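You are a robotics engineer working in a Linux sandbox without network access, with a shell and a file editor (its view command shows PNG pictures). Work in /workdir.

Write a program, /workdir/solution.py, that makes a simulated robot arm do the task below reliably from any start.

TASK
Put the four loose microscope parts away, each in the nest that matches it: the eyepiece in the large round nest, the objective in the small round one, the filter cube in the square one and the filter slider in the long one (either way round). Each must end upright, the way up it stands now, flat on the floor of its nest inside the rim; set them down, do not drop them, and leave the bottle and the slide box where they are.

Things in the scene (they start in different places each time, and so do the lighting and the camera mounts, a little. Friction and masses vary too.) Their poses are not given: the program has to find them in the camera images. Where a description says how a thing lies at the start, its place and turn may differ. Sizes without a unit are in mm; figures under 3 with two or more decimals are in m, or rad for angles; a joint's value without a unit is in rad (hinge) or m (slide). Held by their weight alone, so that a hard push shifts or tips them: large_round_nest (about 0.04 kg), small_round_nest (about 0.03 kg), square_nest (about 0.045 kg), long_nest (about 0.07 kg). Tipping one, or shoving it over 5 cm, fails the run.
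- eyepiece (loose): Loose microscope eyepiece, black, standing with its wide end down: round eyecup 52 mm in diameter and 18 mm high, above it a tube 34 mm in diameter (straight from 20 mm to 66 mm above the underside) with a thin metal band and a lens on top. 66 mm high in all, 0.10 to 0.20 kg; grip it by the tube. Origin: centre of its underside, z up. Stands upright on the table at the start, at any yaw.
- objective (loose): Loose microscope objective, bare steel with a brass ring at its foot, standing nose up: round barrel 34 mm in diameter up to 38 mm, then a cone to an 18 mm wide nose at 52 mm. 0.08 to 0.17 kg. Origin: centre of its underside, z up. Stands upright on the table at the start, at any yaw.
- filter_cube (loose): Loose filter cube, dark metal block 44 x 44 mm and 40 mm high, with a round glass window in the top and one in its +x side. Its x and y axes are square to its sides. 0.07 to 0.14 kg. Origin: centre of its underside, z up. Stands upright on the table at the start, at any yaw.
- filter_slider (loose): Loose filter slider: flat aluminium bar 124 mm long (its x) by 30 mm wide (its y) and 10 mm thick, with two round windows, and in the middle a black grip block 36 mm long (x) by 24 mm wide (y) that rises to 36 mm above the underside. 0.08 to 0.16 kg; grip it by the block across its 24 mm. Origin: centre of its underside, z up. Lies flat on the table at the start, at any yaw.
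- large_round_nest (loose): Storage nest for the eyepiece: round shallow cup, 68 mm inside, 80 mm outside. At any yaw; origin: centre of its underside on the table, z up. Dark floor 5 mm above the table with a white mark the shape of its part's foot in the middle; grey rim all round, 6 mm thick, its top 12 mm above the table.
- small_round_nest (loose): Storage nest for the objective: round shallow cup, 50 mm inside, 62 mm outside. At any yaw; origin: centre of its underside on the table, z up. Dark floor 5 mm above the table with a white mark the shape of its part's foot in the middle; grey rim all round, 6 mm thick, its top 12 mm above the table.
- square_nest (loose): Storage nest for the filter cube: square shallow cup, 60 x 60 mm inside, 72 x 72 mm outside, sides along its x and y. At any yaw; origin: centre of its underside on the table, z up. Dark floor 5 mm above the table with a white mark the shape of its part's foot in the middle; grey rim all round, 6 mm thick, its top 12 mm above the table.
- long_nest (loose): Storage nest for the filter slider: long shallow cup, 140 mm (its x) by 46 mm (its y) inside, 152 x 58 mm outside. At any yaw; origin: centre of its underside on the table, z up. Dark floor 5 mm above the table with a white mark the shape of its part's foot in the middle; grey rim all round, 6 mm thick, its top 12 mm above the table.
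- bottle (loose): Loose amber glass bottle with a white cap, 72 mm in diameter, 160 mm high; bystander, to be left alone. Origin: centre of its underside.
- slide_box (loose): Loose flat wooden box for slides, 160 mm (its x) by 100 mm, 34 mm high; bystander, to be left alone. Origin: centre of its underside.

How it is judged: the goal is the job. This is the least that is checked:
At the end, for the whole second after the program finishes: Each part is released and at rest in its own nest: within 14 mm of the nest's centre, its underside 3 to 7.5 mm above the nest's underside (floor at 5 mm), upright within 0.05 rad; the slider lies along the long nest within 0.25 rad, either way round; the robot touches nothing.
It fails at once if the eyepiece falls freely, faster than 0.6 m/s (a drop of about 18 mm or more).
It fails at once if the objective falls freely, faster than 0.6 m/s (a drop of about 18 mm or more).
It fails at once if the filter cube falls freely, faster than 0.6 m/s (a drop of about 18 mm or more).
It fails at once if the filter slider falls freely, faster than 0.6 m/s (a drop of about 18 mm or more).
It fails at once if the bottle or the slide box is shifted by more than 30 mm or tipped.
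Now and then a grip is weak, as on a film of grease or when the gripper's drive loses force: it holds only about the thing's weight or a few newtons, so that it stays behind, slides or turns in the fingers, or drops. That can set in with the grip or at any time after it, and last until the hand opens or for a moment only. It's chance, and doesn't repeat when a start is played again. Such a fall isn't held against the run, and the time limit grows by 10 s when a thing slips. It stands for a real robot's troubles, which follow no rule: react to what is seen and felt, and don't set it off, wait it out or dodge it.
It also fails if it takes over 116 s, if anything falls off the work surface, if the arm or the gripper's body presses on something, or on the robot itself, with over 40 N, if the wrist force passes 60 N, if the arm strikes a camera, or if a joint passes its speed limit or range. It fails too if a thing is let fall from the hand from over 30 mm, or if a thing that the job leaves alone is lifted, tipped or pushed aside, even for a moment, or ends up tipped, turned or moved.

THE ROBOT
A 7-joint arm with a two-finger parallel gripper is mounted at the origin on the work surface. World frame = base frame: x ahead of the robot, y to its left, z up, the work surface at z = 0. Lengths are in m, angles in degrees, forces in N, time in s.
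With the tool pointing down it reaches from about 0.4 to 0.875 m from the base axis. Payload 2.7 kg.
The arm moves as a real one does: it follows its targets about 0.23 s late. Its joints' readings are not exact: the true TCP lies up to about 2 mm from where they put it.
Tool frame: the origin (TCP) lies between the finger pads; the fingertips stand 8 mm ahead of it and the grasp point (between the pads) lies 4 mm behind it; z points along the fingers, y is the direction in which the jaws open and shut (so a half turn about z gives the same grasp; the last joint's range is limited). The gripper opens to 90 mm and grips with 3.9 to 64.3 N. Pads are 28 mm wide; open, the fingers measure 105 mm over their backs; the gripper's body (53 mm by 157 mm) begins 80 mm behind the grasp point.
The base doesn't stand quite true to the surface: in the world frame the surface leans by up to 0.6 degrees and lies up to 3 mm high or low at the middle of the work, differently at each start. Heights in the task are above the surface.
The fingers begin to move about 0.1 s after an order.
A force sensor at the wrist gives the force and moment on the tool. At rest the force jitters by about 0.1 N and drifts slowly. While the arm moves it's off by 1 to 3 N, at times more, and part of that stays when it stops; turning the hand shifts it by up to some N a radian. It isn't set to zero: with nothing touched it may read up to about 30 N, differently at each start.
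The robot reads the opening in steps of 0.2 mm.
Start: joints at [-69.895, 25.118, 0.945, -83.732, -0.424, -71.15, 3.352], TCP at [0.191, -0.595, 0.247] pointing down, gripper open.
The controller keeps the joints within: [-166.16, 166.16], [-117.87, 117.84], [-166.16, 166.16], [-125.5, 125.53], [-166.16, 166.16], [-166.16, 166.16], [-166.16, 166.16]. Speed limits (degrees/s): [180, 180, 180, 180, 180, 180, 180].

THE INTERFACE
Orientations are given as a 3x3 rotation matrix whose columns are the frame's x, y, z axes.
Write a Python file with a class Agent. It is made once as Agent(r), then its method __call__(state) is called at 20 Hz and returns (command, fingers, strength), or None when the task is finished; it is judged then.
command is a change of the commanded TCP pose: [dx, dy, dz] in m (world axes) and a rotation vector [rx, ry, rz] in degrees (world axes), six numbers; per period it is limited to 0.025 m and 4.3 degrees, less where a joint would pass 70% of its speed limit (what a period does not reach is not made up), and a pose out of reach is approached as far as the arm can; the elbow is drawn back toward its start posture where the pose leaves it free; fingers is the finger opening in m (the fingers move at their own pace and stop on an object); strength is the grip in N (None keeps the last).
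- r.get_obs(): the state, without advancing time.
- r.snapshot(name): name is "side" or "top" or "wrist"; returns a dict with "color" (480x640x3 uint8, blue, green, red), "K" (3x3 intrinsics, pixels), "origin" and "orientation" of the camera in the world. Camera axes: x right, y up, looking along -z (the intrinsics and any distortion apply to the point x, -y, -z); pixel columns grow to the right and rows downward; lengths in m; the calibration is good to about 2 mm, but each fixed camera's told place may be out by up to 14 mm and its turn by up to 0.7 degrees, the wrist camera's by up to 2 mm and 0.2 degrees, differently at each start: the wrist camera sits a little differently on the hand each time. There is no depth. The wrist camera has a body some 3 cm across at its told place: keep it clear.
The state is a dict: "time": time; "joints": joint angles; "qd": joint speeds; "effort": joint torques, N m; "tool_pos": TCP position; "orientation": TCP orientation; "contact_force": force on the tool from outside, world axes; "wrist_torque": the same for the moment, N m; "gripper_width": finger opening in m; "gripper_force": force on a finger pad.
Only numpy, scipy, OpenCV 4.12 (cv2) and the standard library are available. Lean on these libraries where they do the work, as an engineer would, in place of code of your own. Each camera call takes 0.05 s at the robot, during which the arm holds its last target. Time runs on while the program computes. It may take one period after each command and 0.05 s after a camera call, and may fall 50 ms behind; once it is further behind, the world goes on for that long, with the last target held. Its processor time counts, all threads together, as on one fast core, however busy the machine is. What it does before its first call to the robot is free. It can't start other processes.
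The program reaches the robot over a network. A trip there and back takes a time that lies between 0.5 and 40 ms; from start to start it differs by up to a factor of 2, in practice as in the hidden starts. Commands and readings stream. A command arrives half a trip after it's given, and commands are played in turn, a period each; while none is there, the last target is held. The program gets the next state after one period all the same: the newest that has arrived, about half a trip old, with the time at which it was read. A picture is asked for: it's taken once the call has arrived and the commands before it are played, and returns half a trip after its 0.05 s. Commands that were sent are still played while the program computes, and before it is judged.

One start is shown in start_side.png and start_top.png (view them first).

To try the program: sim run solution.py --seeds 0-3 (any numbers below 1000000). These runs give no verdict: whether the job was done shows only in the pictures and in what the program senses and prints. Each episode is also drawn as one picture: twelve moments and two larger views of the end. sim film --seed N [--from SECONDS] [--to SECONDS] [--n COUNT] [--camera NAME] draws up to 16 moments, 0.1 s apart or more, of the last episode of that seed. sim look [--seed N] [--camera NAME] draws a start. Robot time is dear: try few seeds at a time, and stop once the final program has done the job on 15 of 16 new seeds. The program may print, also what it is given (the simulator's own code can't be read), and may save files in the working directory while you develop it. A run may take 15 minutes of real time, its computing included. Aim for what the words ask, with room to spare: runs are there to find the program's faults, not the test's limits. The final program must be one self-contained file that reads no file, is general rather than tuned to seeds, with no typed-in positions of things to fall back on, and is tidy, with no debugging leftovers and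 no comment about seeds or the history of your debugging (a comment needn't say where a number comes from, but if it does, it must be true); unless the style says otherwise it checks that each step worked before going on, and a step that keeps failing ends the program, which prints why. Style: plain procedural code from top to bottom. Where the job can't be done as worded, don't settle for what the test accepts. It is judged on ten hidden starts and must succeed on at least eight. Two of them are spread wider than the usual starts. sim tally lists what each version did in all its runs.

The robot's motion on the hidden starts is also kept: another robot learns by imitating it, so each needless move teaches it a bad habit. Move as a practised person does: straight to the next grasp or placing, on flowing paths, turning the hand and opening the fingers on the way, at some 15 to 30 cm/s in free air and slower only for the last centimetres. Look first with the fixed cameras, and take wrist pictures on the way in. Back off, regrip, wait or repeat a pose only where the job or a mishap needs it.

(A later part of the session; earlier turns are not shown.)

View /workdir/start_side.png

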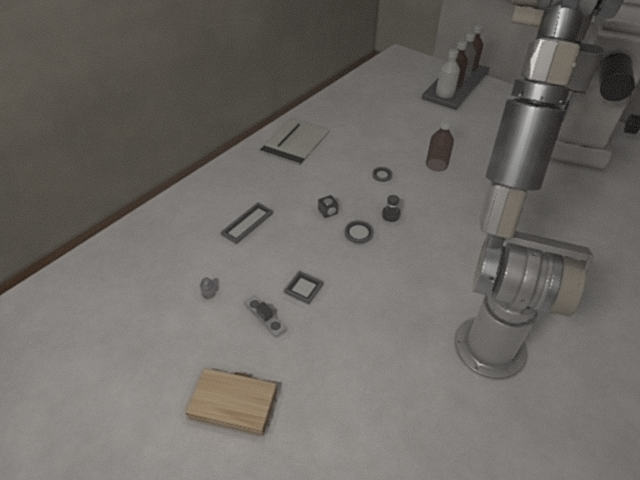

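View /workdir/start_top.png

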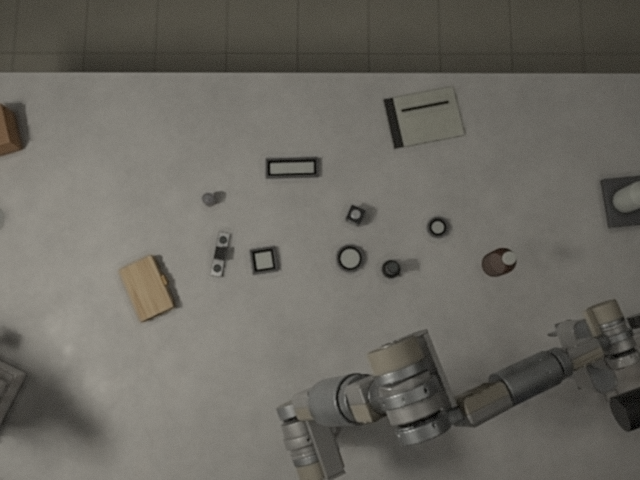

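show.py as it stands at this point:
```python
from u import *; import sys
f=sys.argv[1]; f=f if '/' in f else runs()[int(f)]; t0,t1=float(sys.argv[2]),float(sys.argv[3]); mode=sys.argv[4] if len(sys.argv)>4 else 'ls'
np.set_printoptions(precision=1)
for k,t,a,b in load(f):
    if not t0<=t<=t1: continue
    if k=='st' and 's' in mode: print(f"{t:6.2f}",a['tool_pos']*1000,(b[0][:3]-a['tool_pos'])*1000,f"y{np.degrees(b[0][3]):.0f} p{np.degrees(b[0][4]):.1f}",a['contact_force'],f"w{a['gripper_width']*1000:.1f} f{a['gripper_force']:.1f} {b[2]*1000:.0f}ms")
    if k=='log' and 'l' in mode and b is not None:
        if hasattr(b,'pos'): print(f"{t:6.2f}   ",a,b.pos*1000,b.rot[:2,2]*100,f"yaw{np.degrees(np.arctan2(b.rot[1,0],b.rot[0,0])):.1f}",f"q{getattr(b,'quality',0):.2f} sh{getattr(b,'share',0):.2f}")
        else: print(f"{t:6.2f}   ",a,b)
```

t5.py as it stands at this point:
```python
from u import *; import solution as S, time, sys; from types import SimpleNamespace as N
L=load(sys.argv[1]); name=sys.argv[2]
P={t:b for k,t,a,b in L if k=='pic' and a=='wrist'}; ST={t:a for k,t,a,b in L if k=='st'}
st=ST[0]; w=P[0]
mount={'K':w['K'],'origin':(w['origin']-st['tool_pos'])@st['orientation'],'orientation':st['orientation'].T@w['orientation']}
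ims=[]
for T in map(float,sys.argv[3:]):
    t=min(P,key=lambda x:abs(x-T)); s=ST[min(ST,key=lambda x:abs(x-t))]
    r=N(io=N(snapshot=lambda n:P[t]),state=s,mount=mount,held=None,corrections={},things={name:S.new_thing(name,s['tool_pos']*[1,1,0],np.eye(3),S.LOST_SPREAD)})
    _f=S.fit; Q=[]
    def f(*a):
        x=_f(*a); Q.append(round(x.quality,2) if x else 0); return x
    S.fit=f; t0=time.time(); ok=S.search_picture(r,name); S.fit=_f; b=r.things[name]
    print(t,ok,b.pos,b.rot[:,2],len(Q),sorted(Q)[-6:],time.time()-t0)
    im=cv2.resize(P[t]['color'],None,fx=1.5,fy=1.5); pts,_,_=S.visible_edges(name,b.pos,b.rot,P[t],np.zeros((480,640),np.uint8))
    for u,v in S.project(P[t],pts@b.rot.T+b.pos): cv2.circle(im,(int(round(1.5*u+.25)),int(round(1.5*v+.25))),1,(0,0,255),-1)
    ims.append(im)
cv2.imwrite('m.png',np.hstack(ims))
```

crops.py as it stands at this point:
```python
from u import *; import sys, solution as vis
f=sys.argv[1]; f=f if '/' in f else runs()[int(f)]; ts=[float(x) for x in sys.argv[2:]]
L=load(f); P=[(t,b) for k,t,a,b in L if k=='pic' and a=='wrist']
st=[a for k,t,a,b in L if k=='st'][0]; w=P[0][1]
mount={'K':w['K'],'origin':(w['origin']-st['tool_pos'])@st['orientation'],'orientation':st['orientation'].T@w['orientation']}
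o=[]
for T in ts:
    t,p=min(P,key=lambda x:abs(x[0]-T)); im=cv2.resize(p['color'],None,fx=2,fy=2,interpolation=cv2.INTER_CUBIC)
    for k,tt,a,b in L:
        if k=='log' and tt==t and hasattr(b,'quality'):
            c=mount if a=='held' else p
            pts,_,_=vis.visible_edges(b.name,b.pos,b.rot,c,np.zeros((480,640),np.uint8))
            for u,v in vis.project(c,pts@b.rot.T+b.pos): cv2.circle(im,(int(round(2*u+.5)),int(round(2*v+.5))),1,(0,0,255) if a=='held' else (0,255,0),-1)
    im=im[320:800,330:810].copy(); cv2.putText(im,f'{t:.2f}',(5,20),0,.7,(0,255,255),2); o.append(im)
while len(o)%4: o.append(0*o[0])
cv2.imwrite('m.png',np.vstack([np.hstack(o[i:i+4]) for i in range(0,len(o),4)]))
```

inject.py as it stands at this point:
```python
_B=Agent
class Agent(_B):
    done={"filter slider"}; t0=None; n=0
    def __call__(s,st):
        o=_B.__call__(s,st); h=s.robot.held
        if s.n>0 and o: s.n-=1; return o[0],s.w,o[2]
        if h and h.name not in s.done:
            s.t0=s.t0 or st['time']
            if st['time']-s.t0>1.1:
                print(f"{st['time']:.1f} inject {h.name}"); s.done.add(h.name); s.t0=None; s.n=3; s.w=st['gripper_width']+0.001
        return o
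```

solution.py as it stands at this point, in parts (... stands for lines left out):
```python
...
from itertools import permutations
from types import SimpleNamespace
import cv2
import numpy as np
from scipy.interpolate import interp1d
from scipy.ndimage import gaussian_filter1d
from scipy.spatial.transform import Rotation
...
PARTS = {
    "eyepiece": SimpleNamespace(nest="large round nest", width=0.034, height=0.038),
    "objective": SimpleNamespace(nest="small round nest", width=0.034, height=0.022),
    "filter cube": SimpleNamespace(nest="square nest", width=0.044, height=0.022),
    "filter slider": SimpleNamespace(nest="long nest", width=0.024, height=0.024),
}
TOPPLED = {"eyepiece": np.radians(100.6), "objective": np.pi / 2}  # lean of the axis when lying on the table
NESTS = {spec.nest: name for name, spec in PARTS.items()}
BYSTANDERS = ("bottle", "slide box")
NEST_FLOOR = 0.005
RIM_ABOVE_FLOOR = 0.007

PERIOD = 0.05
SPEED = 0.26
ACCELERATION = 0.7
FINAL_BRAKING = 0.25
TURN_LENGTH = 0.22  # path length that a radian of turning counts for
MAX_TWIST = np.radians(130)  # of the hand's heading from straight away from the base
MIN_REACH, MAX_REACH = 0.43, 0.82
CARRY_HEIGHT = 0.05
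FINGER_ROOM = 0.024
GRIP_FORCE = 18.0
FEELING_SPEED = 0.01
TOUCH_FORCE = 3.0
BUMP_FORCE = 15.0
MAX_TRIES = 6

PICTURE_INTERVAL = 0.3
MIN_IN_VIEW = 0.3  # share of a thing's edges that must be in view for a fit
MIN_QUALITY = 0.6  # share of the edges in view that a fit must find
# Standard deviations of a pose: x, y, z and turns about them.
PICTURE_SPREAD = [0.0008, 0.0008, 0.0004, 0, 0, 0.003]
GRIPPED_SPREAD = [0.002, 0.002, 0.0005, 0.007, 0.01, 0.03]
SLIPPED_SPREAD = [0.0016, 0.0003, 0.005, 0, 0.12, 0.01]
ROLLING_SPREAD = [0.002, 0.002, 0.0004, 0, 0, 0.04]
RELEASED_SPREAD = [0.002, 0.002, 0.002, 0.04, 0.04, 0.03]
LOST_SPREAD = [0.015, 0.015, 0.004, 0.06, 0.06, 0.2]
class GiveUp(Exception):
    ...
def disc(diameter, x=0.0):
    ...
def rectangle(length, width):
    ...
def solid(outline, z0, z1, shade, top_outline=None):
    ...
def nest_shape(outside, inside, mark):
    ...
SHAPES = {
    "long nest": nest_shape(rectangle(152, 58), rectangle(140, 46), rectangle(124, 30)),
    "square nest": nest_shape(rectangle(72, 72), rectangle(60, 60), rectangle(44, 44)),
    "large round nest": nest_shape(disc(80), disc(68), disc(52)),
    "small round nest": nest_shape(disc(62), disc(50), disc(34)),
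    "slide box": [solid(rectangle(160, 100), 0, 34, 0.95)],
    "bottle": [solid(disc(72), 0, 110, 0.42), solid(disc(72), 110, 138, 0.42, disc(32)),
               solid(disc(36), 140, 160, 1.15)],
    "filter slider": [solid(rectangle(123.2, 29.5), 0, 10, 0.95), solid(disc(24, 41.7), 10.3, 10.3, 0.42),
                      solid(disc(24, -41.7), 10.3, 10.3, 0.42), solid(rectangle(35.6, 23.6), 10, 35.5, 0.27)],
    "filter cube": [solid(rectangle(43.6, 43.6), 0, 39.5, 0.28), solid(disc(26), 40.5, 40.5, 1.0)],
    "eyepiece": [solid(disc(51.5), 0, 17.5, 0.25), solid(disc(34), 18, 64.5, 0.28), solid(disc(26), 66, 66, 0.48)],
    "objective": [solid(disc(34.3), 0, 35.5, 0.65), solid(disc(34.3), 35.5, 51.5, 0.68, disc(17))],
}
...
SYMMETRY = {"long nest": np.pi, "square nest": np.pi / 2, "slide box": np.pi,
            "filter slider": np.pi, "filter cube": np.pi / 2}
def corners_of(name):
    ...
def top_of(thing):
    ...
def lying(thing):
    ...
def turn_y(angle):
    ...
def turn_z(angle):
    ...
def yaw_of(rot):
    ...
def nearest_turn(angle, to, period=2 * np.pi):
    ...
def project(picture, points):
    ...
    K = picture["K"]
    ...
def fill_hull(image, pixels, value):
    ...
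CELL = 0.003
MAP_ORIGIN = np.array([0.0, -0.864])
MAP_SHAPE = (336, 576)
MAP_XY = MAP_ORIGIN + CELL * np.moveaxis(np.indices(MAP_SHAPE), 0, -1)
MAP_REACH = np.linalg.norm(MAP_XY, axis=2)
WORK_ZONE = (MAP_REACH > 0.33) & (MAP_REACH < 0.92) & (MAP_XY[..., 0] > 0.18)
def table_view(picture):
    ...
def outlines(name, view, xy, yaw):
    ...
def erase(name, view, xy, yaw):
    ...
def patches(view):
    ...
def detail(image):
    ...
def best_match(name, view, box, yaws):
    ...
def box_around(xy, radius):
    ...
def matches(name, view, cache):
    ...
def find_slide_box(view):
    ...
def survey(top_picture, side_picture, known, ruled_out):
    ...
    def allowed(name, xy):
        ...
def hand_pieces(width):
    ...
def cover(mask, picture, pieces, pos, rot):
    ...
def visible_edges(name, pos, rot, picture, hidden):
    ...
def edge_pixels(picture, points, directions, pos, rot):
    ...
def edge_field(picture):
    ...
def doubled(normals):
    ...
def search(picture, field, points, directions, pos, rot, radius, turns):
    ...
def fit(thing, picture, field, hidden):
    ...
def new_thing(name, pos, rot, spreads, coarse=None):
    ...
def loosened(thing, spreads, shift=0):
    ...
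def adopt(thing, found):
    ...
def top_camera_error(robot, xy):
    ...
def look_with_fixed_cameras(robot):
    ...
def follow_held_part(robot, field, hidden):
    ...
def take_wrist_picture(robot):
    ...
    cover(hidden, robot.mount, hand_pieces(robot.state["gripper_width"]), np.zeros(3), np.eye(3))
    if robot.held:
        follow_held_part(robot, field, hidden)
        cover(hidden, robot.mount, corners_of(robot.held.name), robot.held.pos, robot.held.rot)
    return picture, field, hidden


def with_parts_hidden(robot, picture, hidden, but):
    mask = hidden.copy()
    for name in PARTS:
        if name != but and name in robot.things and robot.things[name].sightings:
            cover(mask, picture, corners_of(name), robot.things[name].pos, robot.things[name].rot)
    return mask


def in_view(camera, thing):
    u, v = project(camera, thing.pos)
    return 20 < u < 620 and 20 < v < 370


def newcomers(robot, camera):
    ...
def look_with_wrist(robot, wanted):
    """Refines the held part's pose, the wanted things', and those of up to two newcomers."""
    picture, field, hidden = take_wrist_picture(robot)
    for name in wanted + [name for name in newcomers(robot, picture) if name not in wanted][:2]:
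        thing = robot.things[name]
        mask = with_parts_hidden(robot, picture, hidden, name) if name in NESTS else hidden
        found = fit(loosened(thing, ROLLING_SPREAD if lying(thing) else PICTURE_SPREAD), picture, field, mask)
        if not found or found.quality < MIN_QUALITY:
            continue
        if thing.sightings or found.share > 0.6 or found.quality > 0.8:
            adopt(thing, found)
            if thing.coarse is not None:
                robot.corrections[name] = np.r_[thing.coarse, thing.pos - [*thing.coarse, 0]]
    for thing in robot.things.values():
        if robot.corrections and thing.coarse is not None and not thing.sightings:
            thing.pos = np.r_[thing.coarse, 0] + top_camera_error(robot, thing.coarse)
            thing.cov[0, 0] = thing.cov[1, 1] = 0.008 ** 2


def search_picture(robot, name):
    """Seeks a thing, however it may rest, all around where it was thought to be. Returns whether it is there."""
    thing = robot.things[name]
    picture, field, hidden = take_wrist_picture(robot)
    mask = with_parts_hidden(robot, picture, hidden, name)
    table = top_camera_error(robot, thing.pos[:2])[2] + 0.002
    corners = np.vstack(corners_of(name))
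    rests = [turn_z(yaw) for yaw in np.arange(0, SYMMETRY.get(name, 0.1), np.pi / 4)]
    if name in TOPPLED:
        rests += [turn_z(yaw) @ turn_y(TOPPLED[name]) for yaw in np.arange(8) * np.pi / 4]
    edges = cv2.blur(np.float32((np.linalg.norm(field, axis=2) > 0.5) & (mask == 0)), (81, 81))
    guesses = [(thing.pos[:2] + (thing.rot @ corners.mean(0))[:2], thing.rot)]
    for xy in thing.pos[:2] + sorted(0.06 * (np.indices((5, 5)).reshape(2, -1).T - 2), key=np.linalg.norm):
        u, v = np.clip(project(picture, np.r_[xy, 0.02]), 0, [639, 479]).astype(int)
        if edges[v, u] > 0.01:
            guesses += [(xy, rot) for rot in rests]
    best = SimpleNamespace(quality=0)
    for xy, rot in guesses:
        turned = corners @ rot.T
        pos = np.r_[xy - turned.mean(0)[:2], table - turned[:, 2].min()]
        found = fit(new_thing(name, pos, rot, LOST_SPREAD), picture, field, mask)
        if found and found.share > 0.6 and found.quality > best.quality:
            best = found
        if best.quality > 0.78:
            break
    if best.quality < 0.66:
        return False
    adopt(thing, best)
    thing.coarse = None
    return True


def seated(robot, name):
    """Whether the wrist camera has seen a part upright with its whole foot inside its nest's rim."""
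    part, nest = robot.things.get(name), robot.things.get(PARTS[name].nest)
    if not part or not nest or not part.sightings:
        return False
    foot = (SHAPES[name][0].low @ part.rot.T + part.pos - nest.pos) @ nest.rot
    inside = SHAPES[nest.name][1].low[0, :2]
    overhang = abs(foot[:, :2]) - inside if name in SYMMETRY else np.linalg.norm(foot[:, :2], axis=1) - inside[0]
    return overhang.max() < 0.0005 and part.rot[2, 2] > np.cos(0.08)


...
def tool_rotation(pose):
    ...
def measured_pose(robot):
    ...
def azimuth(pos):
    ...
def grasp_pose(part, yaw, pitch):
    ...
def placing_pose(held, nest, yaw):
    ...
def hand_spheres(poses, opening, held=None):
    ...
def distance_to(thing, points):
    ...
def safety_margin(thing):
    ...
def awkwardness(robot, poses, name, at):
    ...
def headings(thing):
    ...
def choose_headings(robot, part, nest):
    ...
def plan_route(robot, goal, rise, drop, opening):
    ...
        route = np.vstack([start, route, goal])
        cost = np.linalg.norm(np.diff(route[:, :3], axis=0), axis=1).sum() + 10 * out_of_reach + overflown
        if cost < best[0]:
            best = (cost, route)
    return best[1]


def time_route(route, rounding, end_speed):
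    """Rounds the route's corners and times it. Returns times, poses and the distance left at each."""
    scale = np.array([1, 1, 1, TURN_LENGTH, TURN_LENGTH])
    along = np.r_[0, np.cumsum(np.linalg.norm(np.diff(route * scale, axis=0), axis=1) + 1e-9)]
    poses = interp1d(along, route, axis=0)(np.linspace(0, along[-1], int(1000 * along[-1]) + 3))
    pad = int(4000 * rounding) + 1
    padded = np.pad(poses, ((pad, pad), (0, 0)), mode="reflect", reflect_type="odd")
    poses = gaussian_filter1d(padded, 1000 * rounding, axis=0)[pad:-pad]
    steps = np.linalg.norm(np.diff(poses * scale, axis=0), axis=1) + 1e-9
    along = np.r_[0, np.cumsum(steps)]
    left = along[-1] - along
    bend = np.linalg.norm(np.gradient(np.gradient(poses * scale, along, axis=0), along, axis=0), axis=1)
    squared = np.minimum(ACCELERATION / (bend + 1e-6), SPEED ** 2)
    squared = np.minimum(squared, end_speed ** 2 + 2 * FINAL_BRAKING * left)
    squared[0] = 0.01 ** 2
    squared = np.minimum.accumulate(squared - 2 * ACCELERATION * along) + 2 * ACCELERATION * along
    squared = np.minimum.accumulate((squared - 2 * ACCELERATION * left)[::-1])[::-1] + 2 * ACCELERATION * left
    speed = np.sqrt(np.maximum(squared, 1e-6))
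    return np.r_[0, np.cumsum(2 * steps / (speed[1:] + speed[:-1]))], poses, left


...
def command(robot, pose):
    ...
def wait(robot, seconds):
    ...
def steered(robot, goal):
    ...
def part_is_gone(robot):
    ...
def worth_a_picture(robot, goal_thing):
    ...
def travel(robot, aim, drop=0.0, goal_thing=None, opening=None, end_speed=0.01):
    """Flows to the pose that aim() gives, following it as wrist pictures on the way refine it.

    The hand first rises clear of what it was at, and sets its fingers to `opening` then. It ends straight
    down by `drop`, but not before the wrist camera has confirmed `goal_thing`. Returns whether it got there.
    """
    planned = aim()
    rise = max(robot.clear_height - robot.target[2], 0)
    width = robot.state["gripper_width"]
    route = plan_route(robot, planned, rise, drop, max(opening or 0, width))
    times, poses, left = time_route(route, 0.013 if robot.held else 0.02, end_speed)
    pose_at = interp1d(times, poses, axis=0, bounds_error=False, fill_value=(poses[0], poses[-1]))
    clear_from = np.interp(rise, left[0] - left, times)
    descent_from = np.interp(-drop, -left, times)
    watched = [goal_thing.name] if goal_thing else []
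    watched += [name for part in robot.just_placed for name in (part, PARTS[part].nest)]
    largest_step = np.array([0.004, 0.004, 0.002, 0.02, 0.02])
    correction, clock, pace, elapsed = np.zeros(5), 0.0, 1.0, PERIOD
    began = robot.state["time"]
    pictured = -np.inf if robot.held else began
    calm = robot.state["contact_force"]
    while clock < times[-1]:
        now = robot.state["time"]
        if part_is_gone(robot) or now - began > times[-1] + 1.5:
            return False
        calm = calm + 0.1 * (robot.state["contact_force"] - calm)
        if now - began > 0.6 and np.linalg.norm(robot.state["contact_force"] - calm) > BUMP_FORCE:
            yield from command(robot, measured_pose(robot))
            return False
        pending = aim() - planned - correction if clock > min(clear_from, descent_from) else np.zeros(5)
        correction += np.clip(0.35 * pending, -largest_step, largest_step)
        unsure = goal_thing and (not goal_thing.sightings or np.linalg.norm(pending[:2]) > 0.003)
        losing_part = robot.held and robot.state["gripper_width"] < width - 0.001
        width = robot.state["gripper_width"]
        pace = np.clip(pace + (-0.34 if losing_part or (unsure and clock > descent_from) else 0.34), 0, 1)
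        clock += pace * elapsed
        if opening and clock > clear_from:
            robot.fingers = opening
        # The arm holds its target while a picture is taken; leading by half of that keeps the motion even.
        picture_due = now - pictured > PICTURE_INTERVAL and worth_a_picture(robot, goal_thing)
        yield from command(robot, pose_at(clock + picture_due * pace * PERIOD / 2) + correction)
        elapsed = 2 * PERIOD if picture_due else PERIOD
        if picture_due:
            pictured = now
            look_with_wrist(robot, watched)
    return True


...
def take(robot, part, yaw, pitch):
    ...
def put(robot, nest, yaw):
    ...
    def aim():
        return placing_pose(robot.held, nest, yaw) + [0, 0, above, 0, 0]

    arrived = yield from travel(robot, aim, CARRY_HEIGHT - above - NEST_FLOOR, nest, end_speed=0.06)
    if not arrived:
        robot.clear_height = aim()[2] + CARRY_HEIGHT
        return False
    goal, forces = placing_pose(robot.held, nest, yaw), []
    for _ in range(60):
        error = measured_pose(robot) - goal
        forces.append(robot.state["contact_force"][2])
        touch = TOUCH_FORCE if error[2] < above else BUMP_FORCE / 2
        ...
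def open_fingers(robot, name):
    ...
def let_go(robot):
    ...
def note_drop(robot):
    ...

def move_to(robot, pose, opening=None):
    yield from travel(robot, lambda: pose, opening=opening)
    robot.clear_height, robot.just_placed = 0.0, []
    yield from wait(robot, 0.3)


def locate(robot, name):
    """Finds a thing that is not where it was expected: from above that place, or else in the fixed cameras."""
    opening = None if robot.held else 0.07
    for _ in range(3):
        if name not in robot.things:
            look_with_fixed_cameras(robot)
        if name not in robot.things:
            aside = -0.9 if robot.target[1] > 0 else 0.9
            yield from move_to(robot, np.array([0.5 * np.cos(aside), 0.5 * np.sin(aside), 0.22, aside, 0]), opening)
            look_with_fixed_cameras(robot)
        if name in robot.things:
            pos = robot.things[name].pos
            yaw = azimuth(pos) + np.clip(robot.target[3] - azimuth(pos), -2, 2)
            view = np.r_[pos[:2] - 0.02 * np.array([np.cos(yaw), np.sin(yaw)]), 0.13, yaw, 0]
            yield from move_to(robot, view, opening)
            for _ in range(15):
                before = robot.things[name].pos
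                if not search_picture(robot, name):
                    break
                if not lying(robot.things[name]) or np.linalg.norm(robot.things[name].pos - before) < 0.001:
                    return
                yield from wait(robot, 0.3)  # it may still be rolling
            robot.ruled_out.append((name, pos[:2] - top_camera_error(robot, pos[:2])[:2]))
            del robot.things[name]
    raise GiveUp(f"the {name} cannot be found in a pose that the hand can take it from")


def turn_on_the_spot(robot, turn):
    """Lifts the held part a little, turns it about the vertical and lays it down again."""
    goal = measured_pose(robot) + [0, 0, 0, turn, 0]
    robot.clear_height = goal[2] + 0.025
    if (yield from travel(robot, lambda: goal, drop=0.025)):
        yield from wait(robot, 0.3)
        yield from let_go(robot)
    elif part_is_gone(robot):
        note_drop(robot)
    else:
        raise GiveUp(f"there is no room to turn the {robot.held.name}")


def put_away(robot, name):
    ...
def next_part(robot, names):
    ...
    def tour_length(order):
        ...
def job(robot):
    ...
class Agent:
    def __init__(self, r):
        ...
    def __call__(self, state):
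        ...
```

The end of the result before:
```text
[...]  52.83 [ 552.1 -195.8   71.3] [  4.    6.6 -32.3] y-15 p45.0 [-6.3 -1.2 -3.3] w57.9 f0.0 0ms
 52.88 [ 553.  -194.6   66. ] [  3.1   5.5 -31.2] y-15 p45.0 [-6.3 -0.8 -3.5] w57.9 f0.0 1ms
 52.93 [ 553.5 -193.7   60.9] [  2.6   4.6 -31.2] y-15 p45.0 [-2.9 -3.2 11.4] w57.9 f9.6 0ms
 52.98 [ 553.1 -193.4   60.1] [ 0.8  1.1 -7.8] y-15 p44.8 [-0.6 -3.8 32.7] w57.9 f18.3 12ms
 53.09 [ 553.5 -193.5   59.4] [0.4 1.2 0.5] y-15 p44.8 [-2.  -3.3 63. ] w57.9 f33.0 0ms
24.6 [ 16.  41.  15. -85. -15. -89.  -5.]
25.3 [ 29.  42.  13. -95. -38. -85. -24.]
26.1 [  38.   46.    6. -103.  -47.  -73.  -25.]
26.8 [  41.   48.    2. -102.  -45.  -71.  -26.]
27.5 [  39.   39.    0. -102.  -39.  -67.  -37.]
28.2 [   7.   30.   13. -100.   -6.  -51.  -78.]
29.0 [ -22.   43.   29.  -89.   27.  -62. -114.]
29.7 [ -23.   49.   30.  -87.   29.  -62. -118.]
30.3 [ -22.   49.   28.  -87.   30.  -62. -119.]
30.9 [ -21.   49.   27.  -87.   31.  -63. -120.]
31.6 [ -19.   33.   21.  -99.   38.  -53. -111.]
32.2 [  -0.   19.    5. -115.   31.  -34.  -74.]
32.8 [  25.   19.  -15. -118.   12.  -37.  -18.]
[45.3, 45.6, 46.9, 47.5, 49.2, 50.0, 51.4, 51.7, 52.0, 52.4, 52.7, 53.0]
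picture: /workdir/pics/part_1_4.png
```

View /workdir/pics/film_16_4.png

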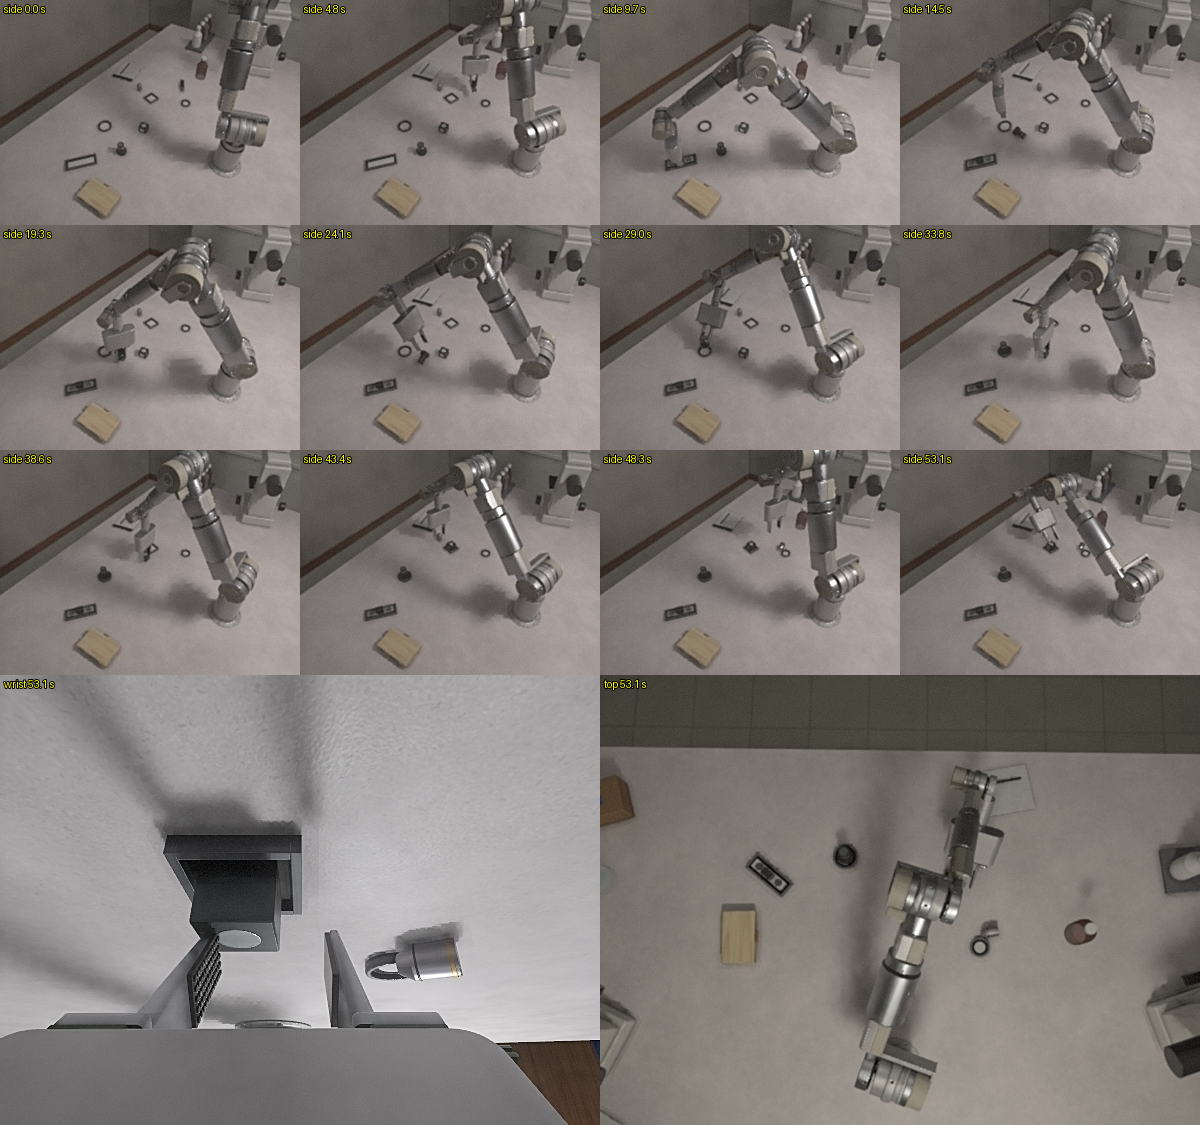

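```bash
cd /workdir; python3 show.py -1 45 49.5 l | awk '$0!~/q0\.[0-4]/'; python3 t5.py $(ls -t data/run_*|head -1) objective 46.9 50.0
```

View /workdir/m.png

View /workdir/pics/part_1_4.png

```text
 45.30    held [ 0.1  0.5 23.5] [0.9 0.4] yaw-17.6 q0.94 sh0.70
 46.92    objective [ 412.4 -289.6   19.5] [99.2 12.3] yaw11.5 q0.59 sh1.00
 46.92    objective [ 449.1 -311.6   19.7] [-13.6  99.1] yaw-60.8 q0.53 sh1.00
 46.92    objective [ 411.9 -289.4   18.5] [99.2 12.6] yaw12.5 q0.61 sh1.00
 46.92    objective [ 360.4 -282.6   23. ] [44.  89.8] yaw74.0 q0.52 sh1.00
 46.92    objective [ 427.4 -306.8   18.2] [-20.7  97.8] yaw90.3 q0.78 sh1.00
 47.51    objective [ 389.6 -294.3   19.6] [99.5  9.8] yaw-175.6 q0.53 sh0.91
 47.51    objective [ 436.9 -295.5   21.3] [-98.6  16.9] yaw163.1 q0.51 sh1.00
 47.51    objective [ 396.6 -293.5   21.6] [-92.  -39.1] yaw-164.1 q0.55 sh0.56
 47.51    objective [ 406.9 -276.3   20.4] [-14.9 -98.9] yaw-100.9 q0.59 sh0.51
 47.51    objective [ 366.8 -342.4   19.6] [ 3.6 99.9] yaw-92.4 q0.67 sh0.32
 47.51    objective [ 381.1 -284.3   20.4] [-42.4  90.5] yaw-74.8 q0.59 sh1.00
 47.51    objective [ 360.3 -287.5   20.9] [-40.4 -91.5] yaw-98.6 q0.70 sh0.44
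 47.51    objective [ 402.6 -276.7   18. ] [ 17.4 -98.5] yaw104.0 q0.63 sh0.47
 47.51    objective [ 360.1 -280.9   21.7] [48.7 87.3] yaw70.7 q0.58 sh1.00
 47.51    objective [ 374.  -286.5   20.6] [-20.  98.] yaw54.1 q0.59 sh1.00
 47.51    objective [ 435.  -282.6   19.4] [-95.6 -29.5] yaw25.4 q0.50 sh0.91
 47.51    objective [ 394.5 -250.9   23.5] [-85.2 -52.3] yaw-29.2 q0.60 sh1.00
 47.51    objective [ 359.  -287.8   19.1] [18.6 98.2] yaw-96.7 q0.63 sh1.00
 47.51    objective [ 382.7 -283.7   20. ] [-51.4  85.7] yaw-73.0 q0.53 sh1.00
 47.51    objective [ 393.6 -256.1   20.4] [-92.8 -37.2] yaw35.7 q0.54 sh1.00
 47.51    objective [ 391.6 -249.1   20.6] [-82.9 -56. ] yaw-138.4 q0.55 sh1.00
 47.51    objective [ 361.7 -237.8   18.9] [-13.  -99.1] yaw80.1 q0.61 sh0.89
 47.51    objective [ 334.8 -233.8   20.2] [ 72.7 -68.6] yaw-40.2 q0.54 sh0.75
 47.51    objective [ 528.6 -207.4   19.5] [24.3 97. ] yaw68.2 q0.53 sh0.58
 47.51    objective [ 530.2 -182.1   20.5] [ 95.7 -28.9] yaw1.5 q0.75 sh0.66
 47.51    objective [ 528.7 -207.6   19.9] [24.  97.1] yaw67.1 q0.55 sh0.61
 47.51    objective [ 580.8 -191.4   20.2] [-96.3  27.1] yaw-1.8 q0.91 sh0.39
 47.51    objective [ 577.9 -157.6   19.6] [-23.3 -97.2] yaw70.4 q0.60 sh0.56
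 47.51    objective [ 533.8 -168.    19.5] [ 95.3 -30.4] yaw172.6 q0.86 sh0.40
 49.17    objective [ 530.  -182.2   19.8] [ 96.6 -25.7] yaw-6.7 q0.77 sh0.62
 49.17    objective [ 529.9 -182.4   20.1] [ 96.8 -24.9] yaw-21.8 q0.73 sh0.65
 49.17    objective [ 528.8 -207.6   20. ] [23.6 97.2] yaw70.0 q0.52 sh0.59
 49.17    objective [ 577.3 -182.    18.3] [-96.8  24.9] yaw-20.4 q0.72 sh0.40
 49.17    objective [ 544.  -153.5   20.6] [ 95.1 -31. ] yaw-10.2 q0.76 sh0.51
 49.17    objective [ 571.7 -203.1   19.1] [-97.4  22.5] yaw-14.9 q0.51 sh0.75
 49.17    objective [ 576.2 -175.7   19.6] [-72.5  68.9] yaw103.9 q0.53 sh0.38
 49.17    objective [ 582.  -160.2   17. ] [-97.8  20.9] yaw-17.4 q0.80 sh0.62
46.9167 True [ 0.4279 -0.3071  0.019 ] [-0.2033  0.979   0.0176] 118 [np.float64(0.63), np.float64(0.63), np.float64(0.64), np.float64(0.68), np.float64(0.7), np.float64(0.71)] 1.7502224445343018
49.9917 False [ 0.4678 -0.2856  0.    ] [0. 0. 1.] 109 [np.float64(0.61), np.float64(0.63), np.float64(0.63), np.float64(0.64), np.float64(0.65), np.float64(0.65)] 1.5724105834960938
```

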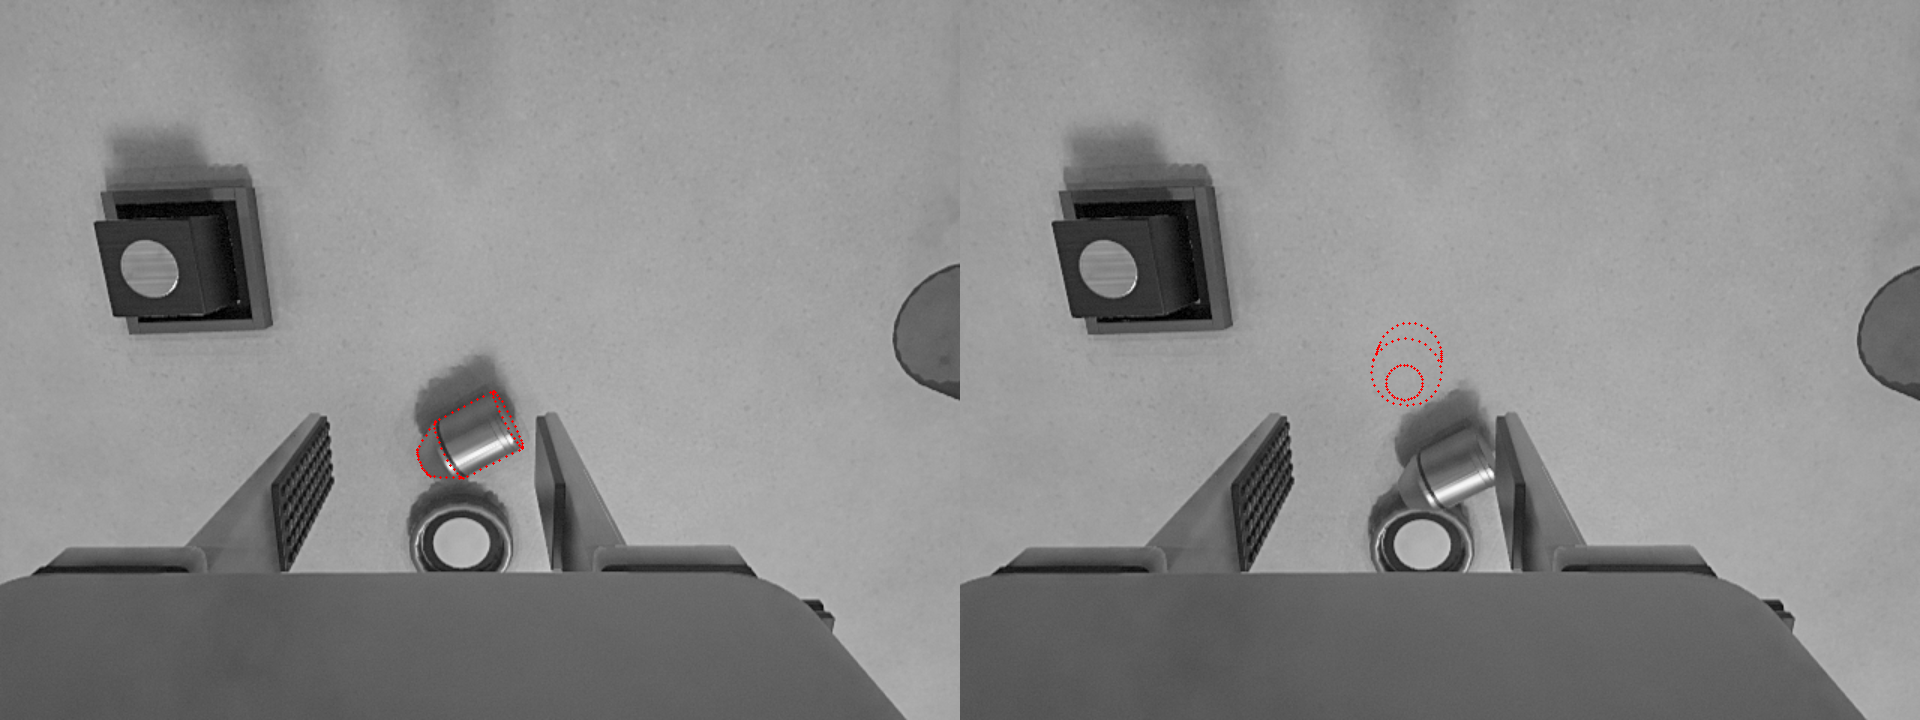

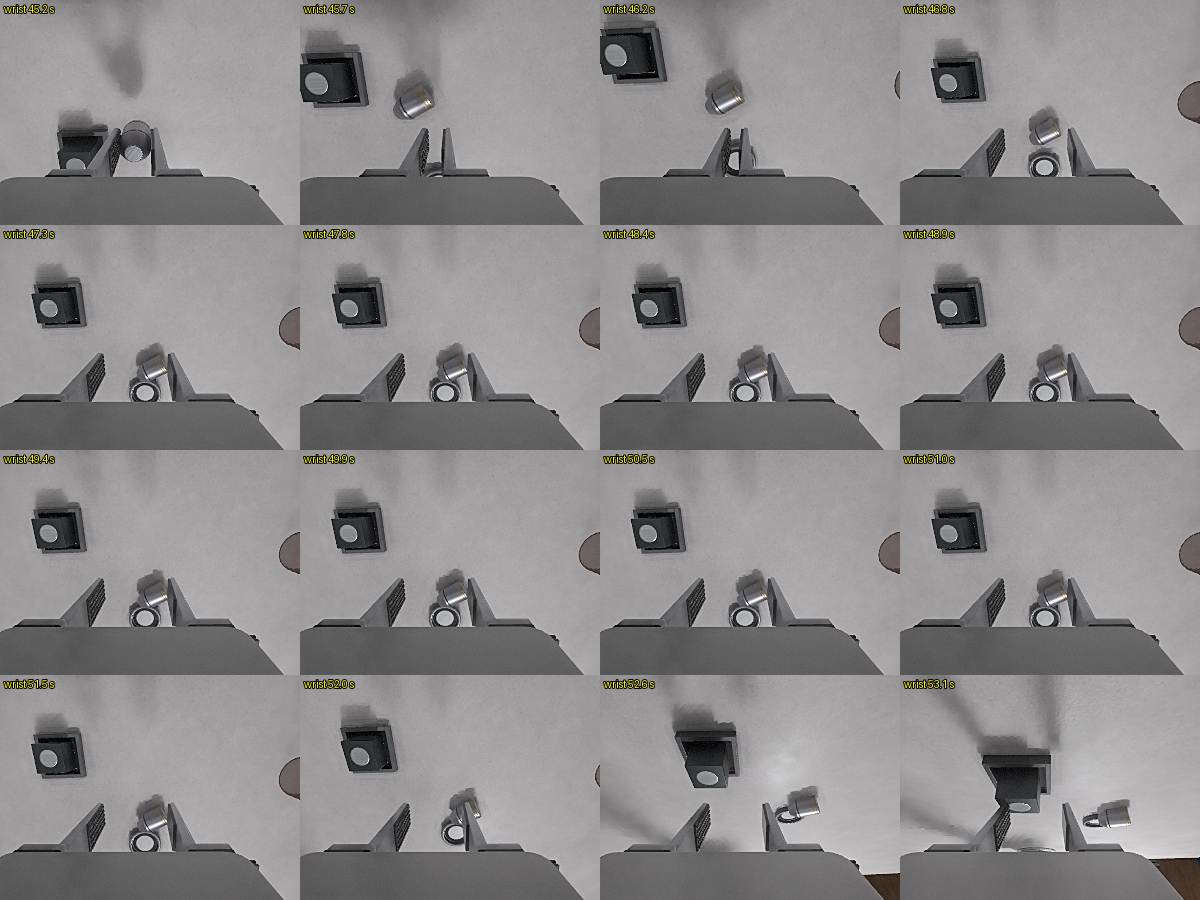

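```bash
cd /workdir; python3 - <<'E'
exec(open('ed.py').read())
B("def with_parts_hidden","def in_view",'''def with_things_hidden(robot, picture, hidden, names):
    mask = hidden.copy()
    for thing in robot.things.values():
        if thing.name in names and (thing.sightings or thing.name not in PARTS):
            cover(mask, picture, corners_of(thing.name), thing.pos, thing.rot)
    return mask


''')
R("with_parts_hidden(robot, picture, hidden, name) if name in NESTS else hidden","with_things_hidden(robot, picture, hidden, PARTS) if name in NESTS else hidden")
R('''        if not found or found.quality < MIN_QUALITY:
            continue
''','''        if found and found.share > 0.6 and found.quality < 0.4:
            thing.sightings = 0  # in plain view and not there
        if not found or found.quality < MIN_QUALITY:
            continue
''')
B("def search_picture","def seated",'''def search_picture(robot, name):
    """Seeks a thing, however it may rest, all around where it was thought to be. Returns whether it is there.

    A standing part may well be in a nest; for a lying one, the edges of all other things are hidden.
    """
    thing = robot.things[name]
    picture, field, hidden = take_wrist_picture(robot)
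    masks = {False: with_things_hidden(robot, picture, hidden, set(PARTS) - {name}),
             True: cv2.dilate(with_things_hidden(robot, picture, hidden, set(SHAPES) - {name}), np.ones((5, 5)))}
    table = top_camera_error(robot, thing.pos[:2])[2] + 0.002
    corners = np.vstack(corners_of(name))
    rests = [turn_z(yaw) for yaw in np.arange(0, SYMMETRY.get(name, 0.1), np.pi / 4)]
    if name in TOPPLED:
        rests += [turn_z(yaw) @ turn_y(TOPPLED[name]) for yaw in np.arange(8) * np.pi / 4]
    edges = np.linalg.norm(field, axis=2) > 0.5
    middle = (thing.pos + thing.rot @ corners.mean(0))[:2]
    places = middle + sorted(0.06 * (np.indices((5, 5)).reshape(2, -1).T - 2), key=np.linalg.norm)
    best, best_score = None, 0.62
    for xy, rot in [(middle, thing.rot)] + [(xy, rot) for xy in places for rot in rests]:
        turned = corners @ rot.T
        guess = new_thing(name, np.r_[xy - turned.mean(0)[:2], table - turned[:, 2].min()], rot, LOST_SPREAD)
        mask = masks[lying(guess)]
        u, v = project(picture, np.r_[xy, 0.02]).astype(int)
        window = np.s_[max(v - 40, 0):max(v + 40, 0), max(u - 40, 0):max(u + 40, 0)]
        found = np.sum(edges[window] & (mask[window] == 0)) > 60 and fit(guess, picture, field, mask)
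        if found and found.quality * np.sqrt(found.share) > best_score:
            best, best_score = found, found.quality * np.sqrt(found.share)
        if best_score > 0.76:
            break
    if best:
        adopt(thing, best)
        thing.coarse = None
    return bool(best)


''')
B("def locate","def turn_on_the_spot",'''def look_from_above(robot, thing, opening):
    """Looks down on where a thing should be, until it is found at rest. Returns whether it was."""
    yaw = azimuth(thing.pos) + np.clip(robot.target[3] - azimuth(thing.pos), -2, 2)
    for _ in range(15):
        before = thing.pos
        view = np.r_[before[:2] - 0.04 * np.array([np.cos(yaw), np.sin(yaw)]), 0.13, yaw, 0]
        view[:2] *= max(1, 0.4 / np.linalg.norm(view[:2]))
        if np.linalg.norm(view - robot.target) > 0.03:
            yield from move_to(robot, view, opening)
        if not search_picture(robot, thing.name):
            return False
        if not lying(thing) or np.linalg.norm(thing.pos - before) < 0.001:
            return True
        yield from wait(robot, 0.3)  # it may still be rolling
    return False


def locate(robot, name):
    """Finds a thing that is not where it was expected: from above that place, or else in the fixed cameras."""
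    opening = None if robot.held else 0.09
    for _ in range(3):
        if name not in robot.things:
            look_with_fixed_cameras(robot)
        if name not in robot.things:
            aside = -0.9 if robot.target[1] > 0 else 0.9
            yield from move_to(robot, np.array([0.5 * np.cos(aside), 0.5 * np.sin(aside), 0.22, aside, 0]), opening)
            look_with_fixed_cameras(robot)
        if name in robot.things:
            thing = robot.things[name]
            if (yield from look_from_above(robot, thing, opening)):
                return
            if thing.coarse is not None:
                robot.ruled_out.append((name, thing.coarse))
            del robot.things[name]
    raise GiveUp(f"the {name} cannot be found in a pose that the hand can take it from")


''')
R("BUMP_FORCE = 15.0","BUMP_FORCE = 10.0"); R("else BUMP_FORCE / 2","else BUMP_FORCE")
R("SPEED = 0.26\n","SPEED, CARRYING_SPEED = 0.26, 0.21\n")
R("def time_route(route, rounding, end_speed):","def time_route(route, rounding, top_speed, end_speed):"); R("SPEED ** 2)","top_speed ** 2)")
R("time_route(route, 0.013 if robot.held else 0.02, end_speed)","time_route(route, *((0.013, CARRYING_SPEED) if robot.held else (0.02, SPEED)), end_speed)")
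W()
t=open('t5.py').read()
t=t.replace("    _f=S.fit","""    for k,tt,a,b in L:
        if k=='log' and tt<t and hasattr(b,'quality') and b.quality>.7 and a not in('held',name): r.things[a]=N(name=a,pos=b.pos,rot=b.rot,sightings=1)
    _f=S.fit""")
open('t5.py','w').write(t)
E
python3 t5.py $(ls -t data/run_*|head -1) objective 46.9 47.5 50.0; python3 t5.py data/run_222930933_23767.pkl eyepiece 19.45
cat solution.py devtail.py > dev.py; sed -i 's/done={"filter slider"};/done={"filter slider","filter cube"};/' inject.py; cat dev.py inject.py > dev_drop.py; sim run dev_drop.py --seeds 5-7
```

```text
46.9167 True [ 0.4279 -0.3071  0.019 ] [-0.2033  0.979   0.0176] 94 [np.float64(0.49), np.float64(0.5), np.float64(0.51), np.float64(0.6), np.float64(0.71), np.float64(0.71)] 0.9526033401489258
47.5083 False [ 0.4678 -0.2851  0.    ] [0. 0. 1.] 85 [np.float64(0.5), np.float64(0.51), np.float64(0.56), np.float64(0.61), np.float64(0.84), np.float64(0.97)] 0.8110947608947754
49.9917 False [ 0.4678 -0.2856  0.    ] [0. 0. 1.] 85 [np.float64(0.44), np.float64(0.46), np.float64(0.47), np.float64(0.51), np.float64(0.52), np.float64(1.0)] 0.7734804153442383
19.45 True [0.585  0.27   0.0267] [-0.9577 -0.2366 -0.1638] 52 [np.float64(0.39), np.float64(0.44), np.float64(0.5), np.float64(0.5), np.float64(0.52), np.float64(0.84)] 0.9939384460449219
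seed 5: ran (53.88 s, 5.92 s of it while the program computed)
  peaks (forces smoothed over 0.04 s; joint_speed as a share of its limit): {'wrist_N': 11.59, 'joint_speed': 0.54}
  printed:
    data/run_223289808_3002.pkl
    8.2 put filter slider err [ 0.2  0.2 -1.3 -1.  -0.4] heldz 25.0 minF 18.0
    12.2 inject eyepiece
    The eyepiece slipped out of the fingers.
    12.8 locate eyepiece
    23.0 put eyepiece err [ 1.4000e+00  2.5370e+02 -1.6700e+01 -2.1000e+00  1.7099e+03] heldz -3.2 minF 0.0
    23.2 locate eyepiece
    33.7 put eyepiece err [ 1.9 -0.4  2.2  0.  -3.8] heldz 31.5 minF 17.9
    The objective slipped out of the fingers.
    37.8 locate objective
    41.9 inject objective
    45.3 put objective err [ 2.6  2.4  2.9  5.4 -3.8] heldz 30.0 minF 0.0
    51.2 put filter cube err [-2.8 -2.7 -1.2  0.6  5.4] heldz 22.2 minF 18.0
    All four parts stand in their nests.
       eyepiece [ 2.2 -1.8  7. ] 0.004 7
       objective [2.6 1.7 7.6] 0.015 4
       filter cube [-0.8 -1.5  3.9] 0.01 3
       filter slider [ 1.8 -0.1  4.2] 0.007 3
seed 6: ran (41.95 s, 1.51 s of it while the program computed)
  peaks (forces smoothed over 0.04 s; joint_speed as a share of its limit): {'wrist_N': 17.0, 'joint_speed': 0.59}
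  printed:
    data/run_223289823_3003.pkl
    5.8 inject objective
    The objective slipped out of the fingers.
    6.5 locate objective
    16.4 put objective err [2.1 2.9 3.  4.4 9.4] heldz 24.1 minF 0.0
    20.8 inject eyepiece
    21.2 put eyepiece err [ -4.7  -3.   17.5 -44.8 -12. ] heldz 37.8 minF 0.0
    28.0 put filter slider err [ 0.7  0.9 -0.5  6.7 -6.2] heldz 28.5 minF 17.9
    35.8 put filter cube err [  1.3   1.4  -2.2   1.5 -13.4] heldz 22.6 minF 18.0
    The eyepiece was not gripped.
    39.6 locate eyepiece
    All four parts stand in their nests.
       eyepiece [ 2.9 -2.1  6. ] 0.009 1
       objective [1.7 2.5 6.8] 0.026 5
       filter cube [2.8 3.  3.6] 0.014 5
       filter slider [ 1.  -1.3  4.4] 0.011 5
seed 7: ran (43.23 s, 0.77 s of it while the program computed)
  peaks (forces smoothed over 0.04 s; joint_speed as a share of its limit): {'wrist_N': 13.42, 'joint_speed': 0.35}
  printed:
    data/run_223289750_3005.pkl
    8.0 put filter cube err [-2.3 -0.3 -0.9 -0.3  1.6] heldz 23.7 minF 17.9
    12.2 inject objective
    The objective slipped out of the fingers.
    12.8 locate objective
    17.9 put objective err [ 3.4  0.1  4.7  1.3 -3.6] heldz 23.3 minF 0.0
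    21.7 inject eyepiece
    The eyepiece slipped out of the fingers.
    22.3 locate eyepiece
    28.8 put eyepiece err [-0.9 -0.5  0.9  0.7 -0.5] heldz 39.1 minF 0.0
    29.0 locate objective
    40.7 put filter slider err [-0.   0.1 -0.9 -0.2  0.5] heldz 26.3 minF 18.0
    All four parts stand in their nests.
       eyepiece [-1.5 -0.7  6.2] 0.012 2
       objective [ 2.4 -0.7  3.8] 0.004 1
       filter cube [-0.7 -0.2  4. ] 0.025 2
       filter slider [-0.3 -0.3  4.6] 0.007 3
seed 5 drawn, picture: /workdir/pics/film_20_5.png
seed 6 drawn, picture: /workdir/pics/film_20_6.png
seed 7 drawn, picture: /workdir/pics/film_20_7.png
3 run
```

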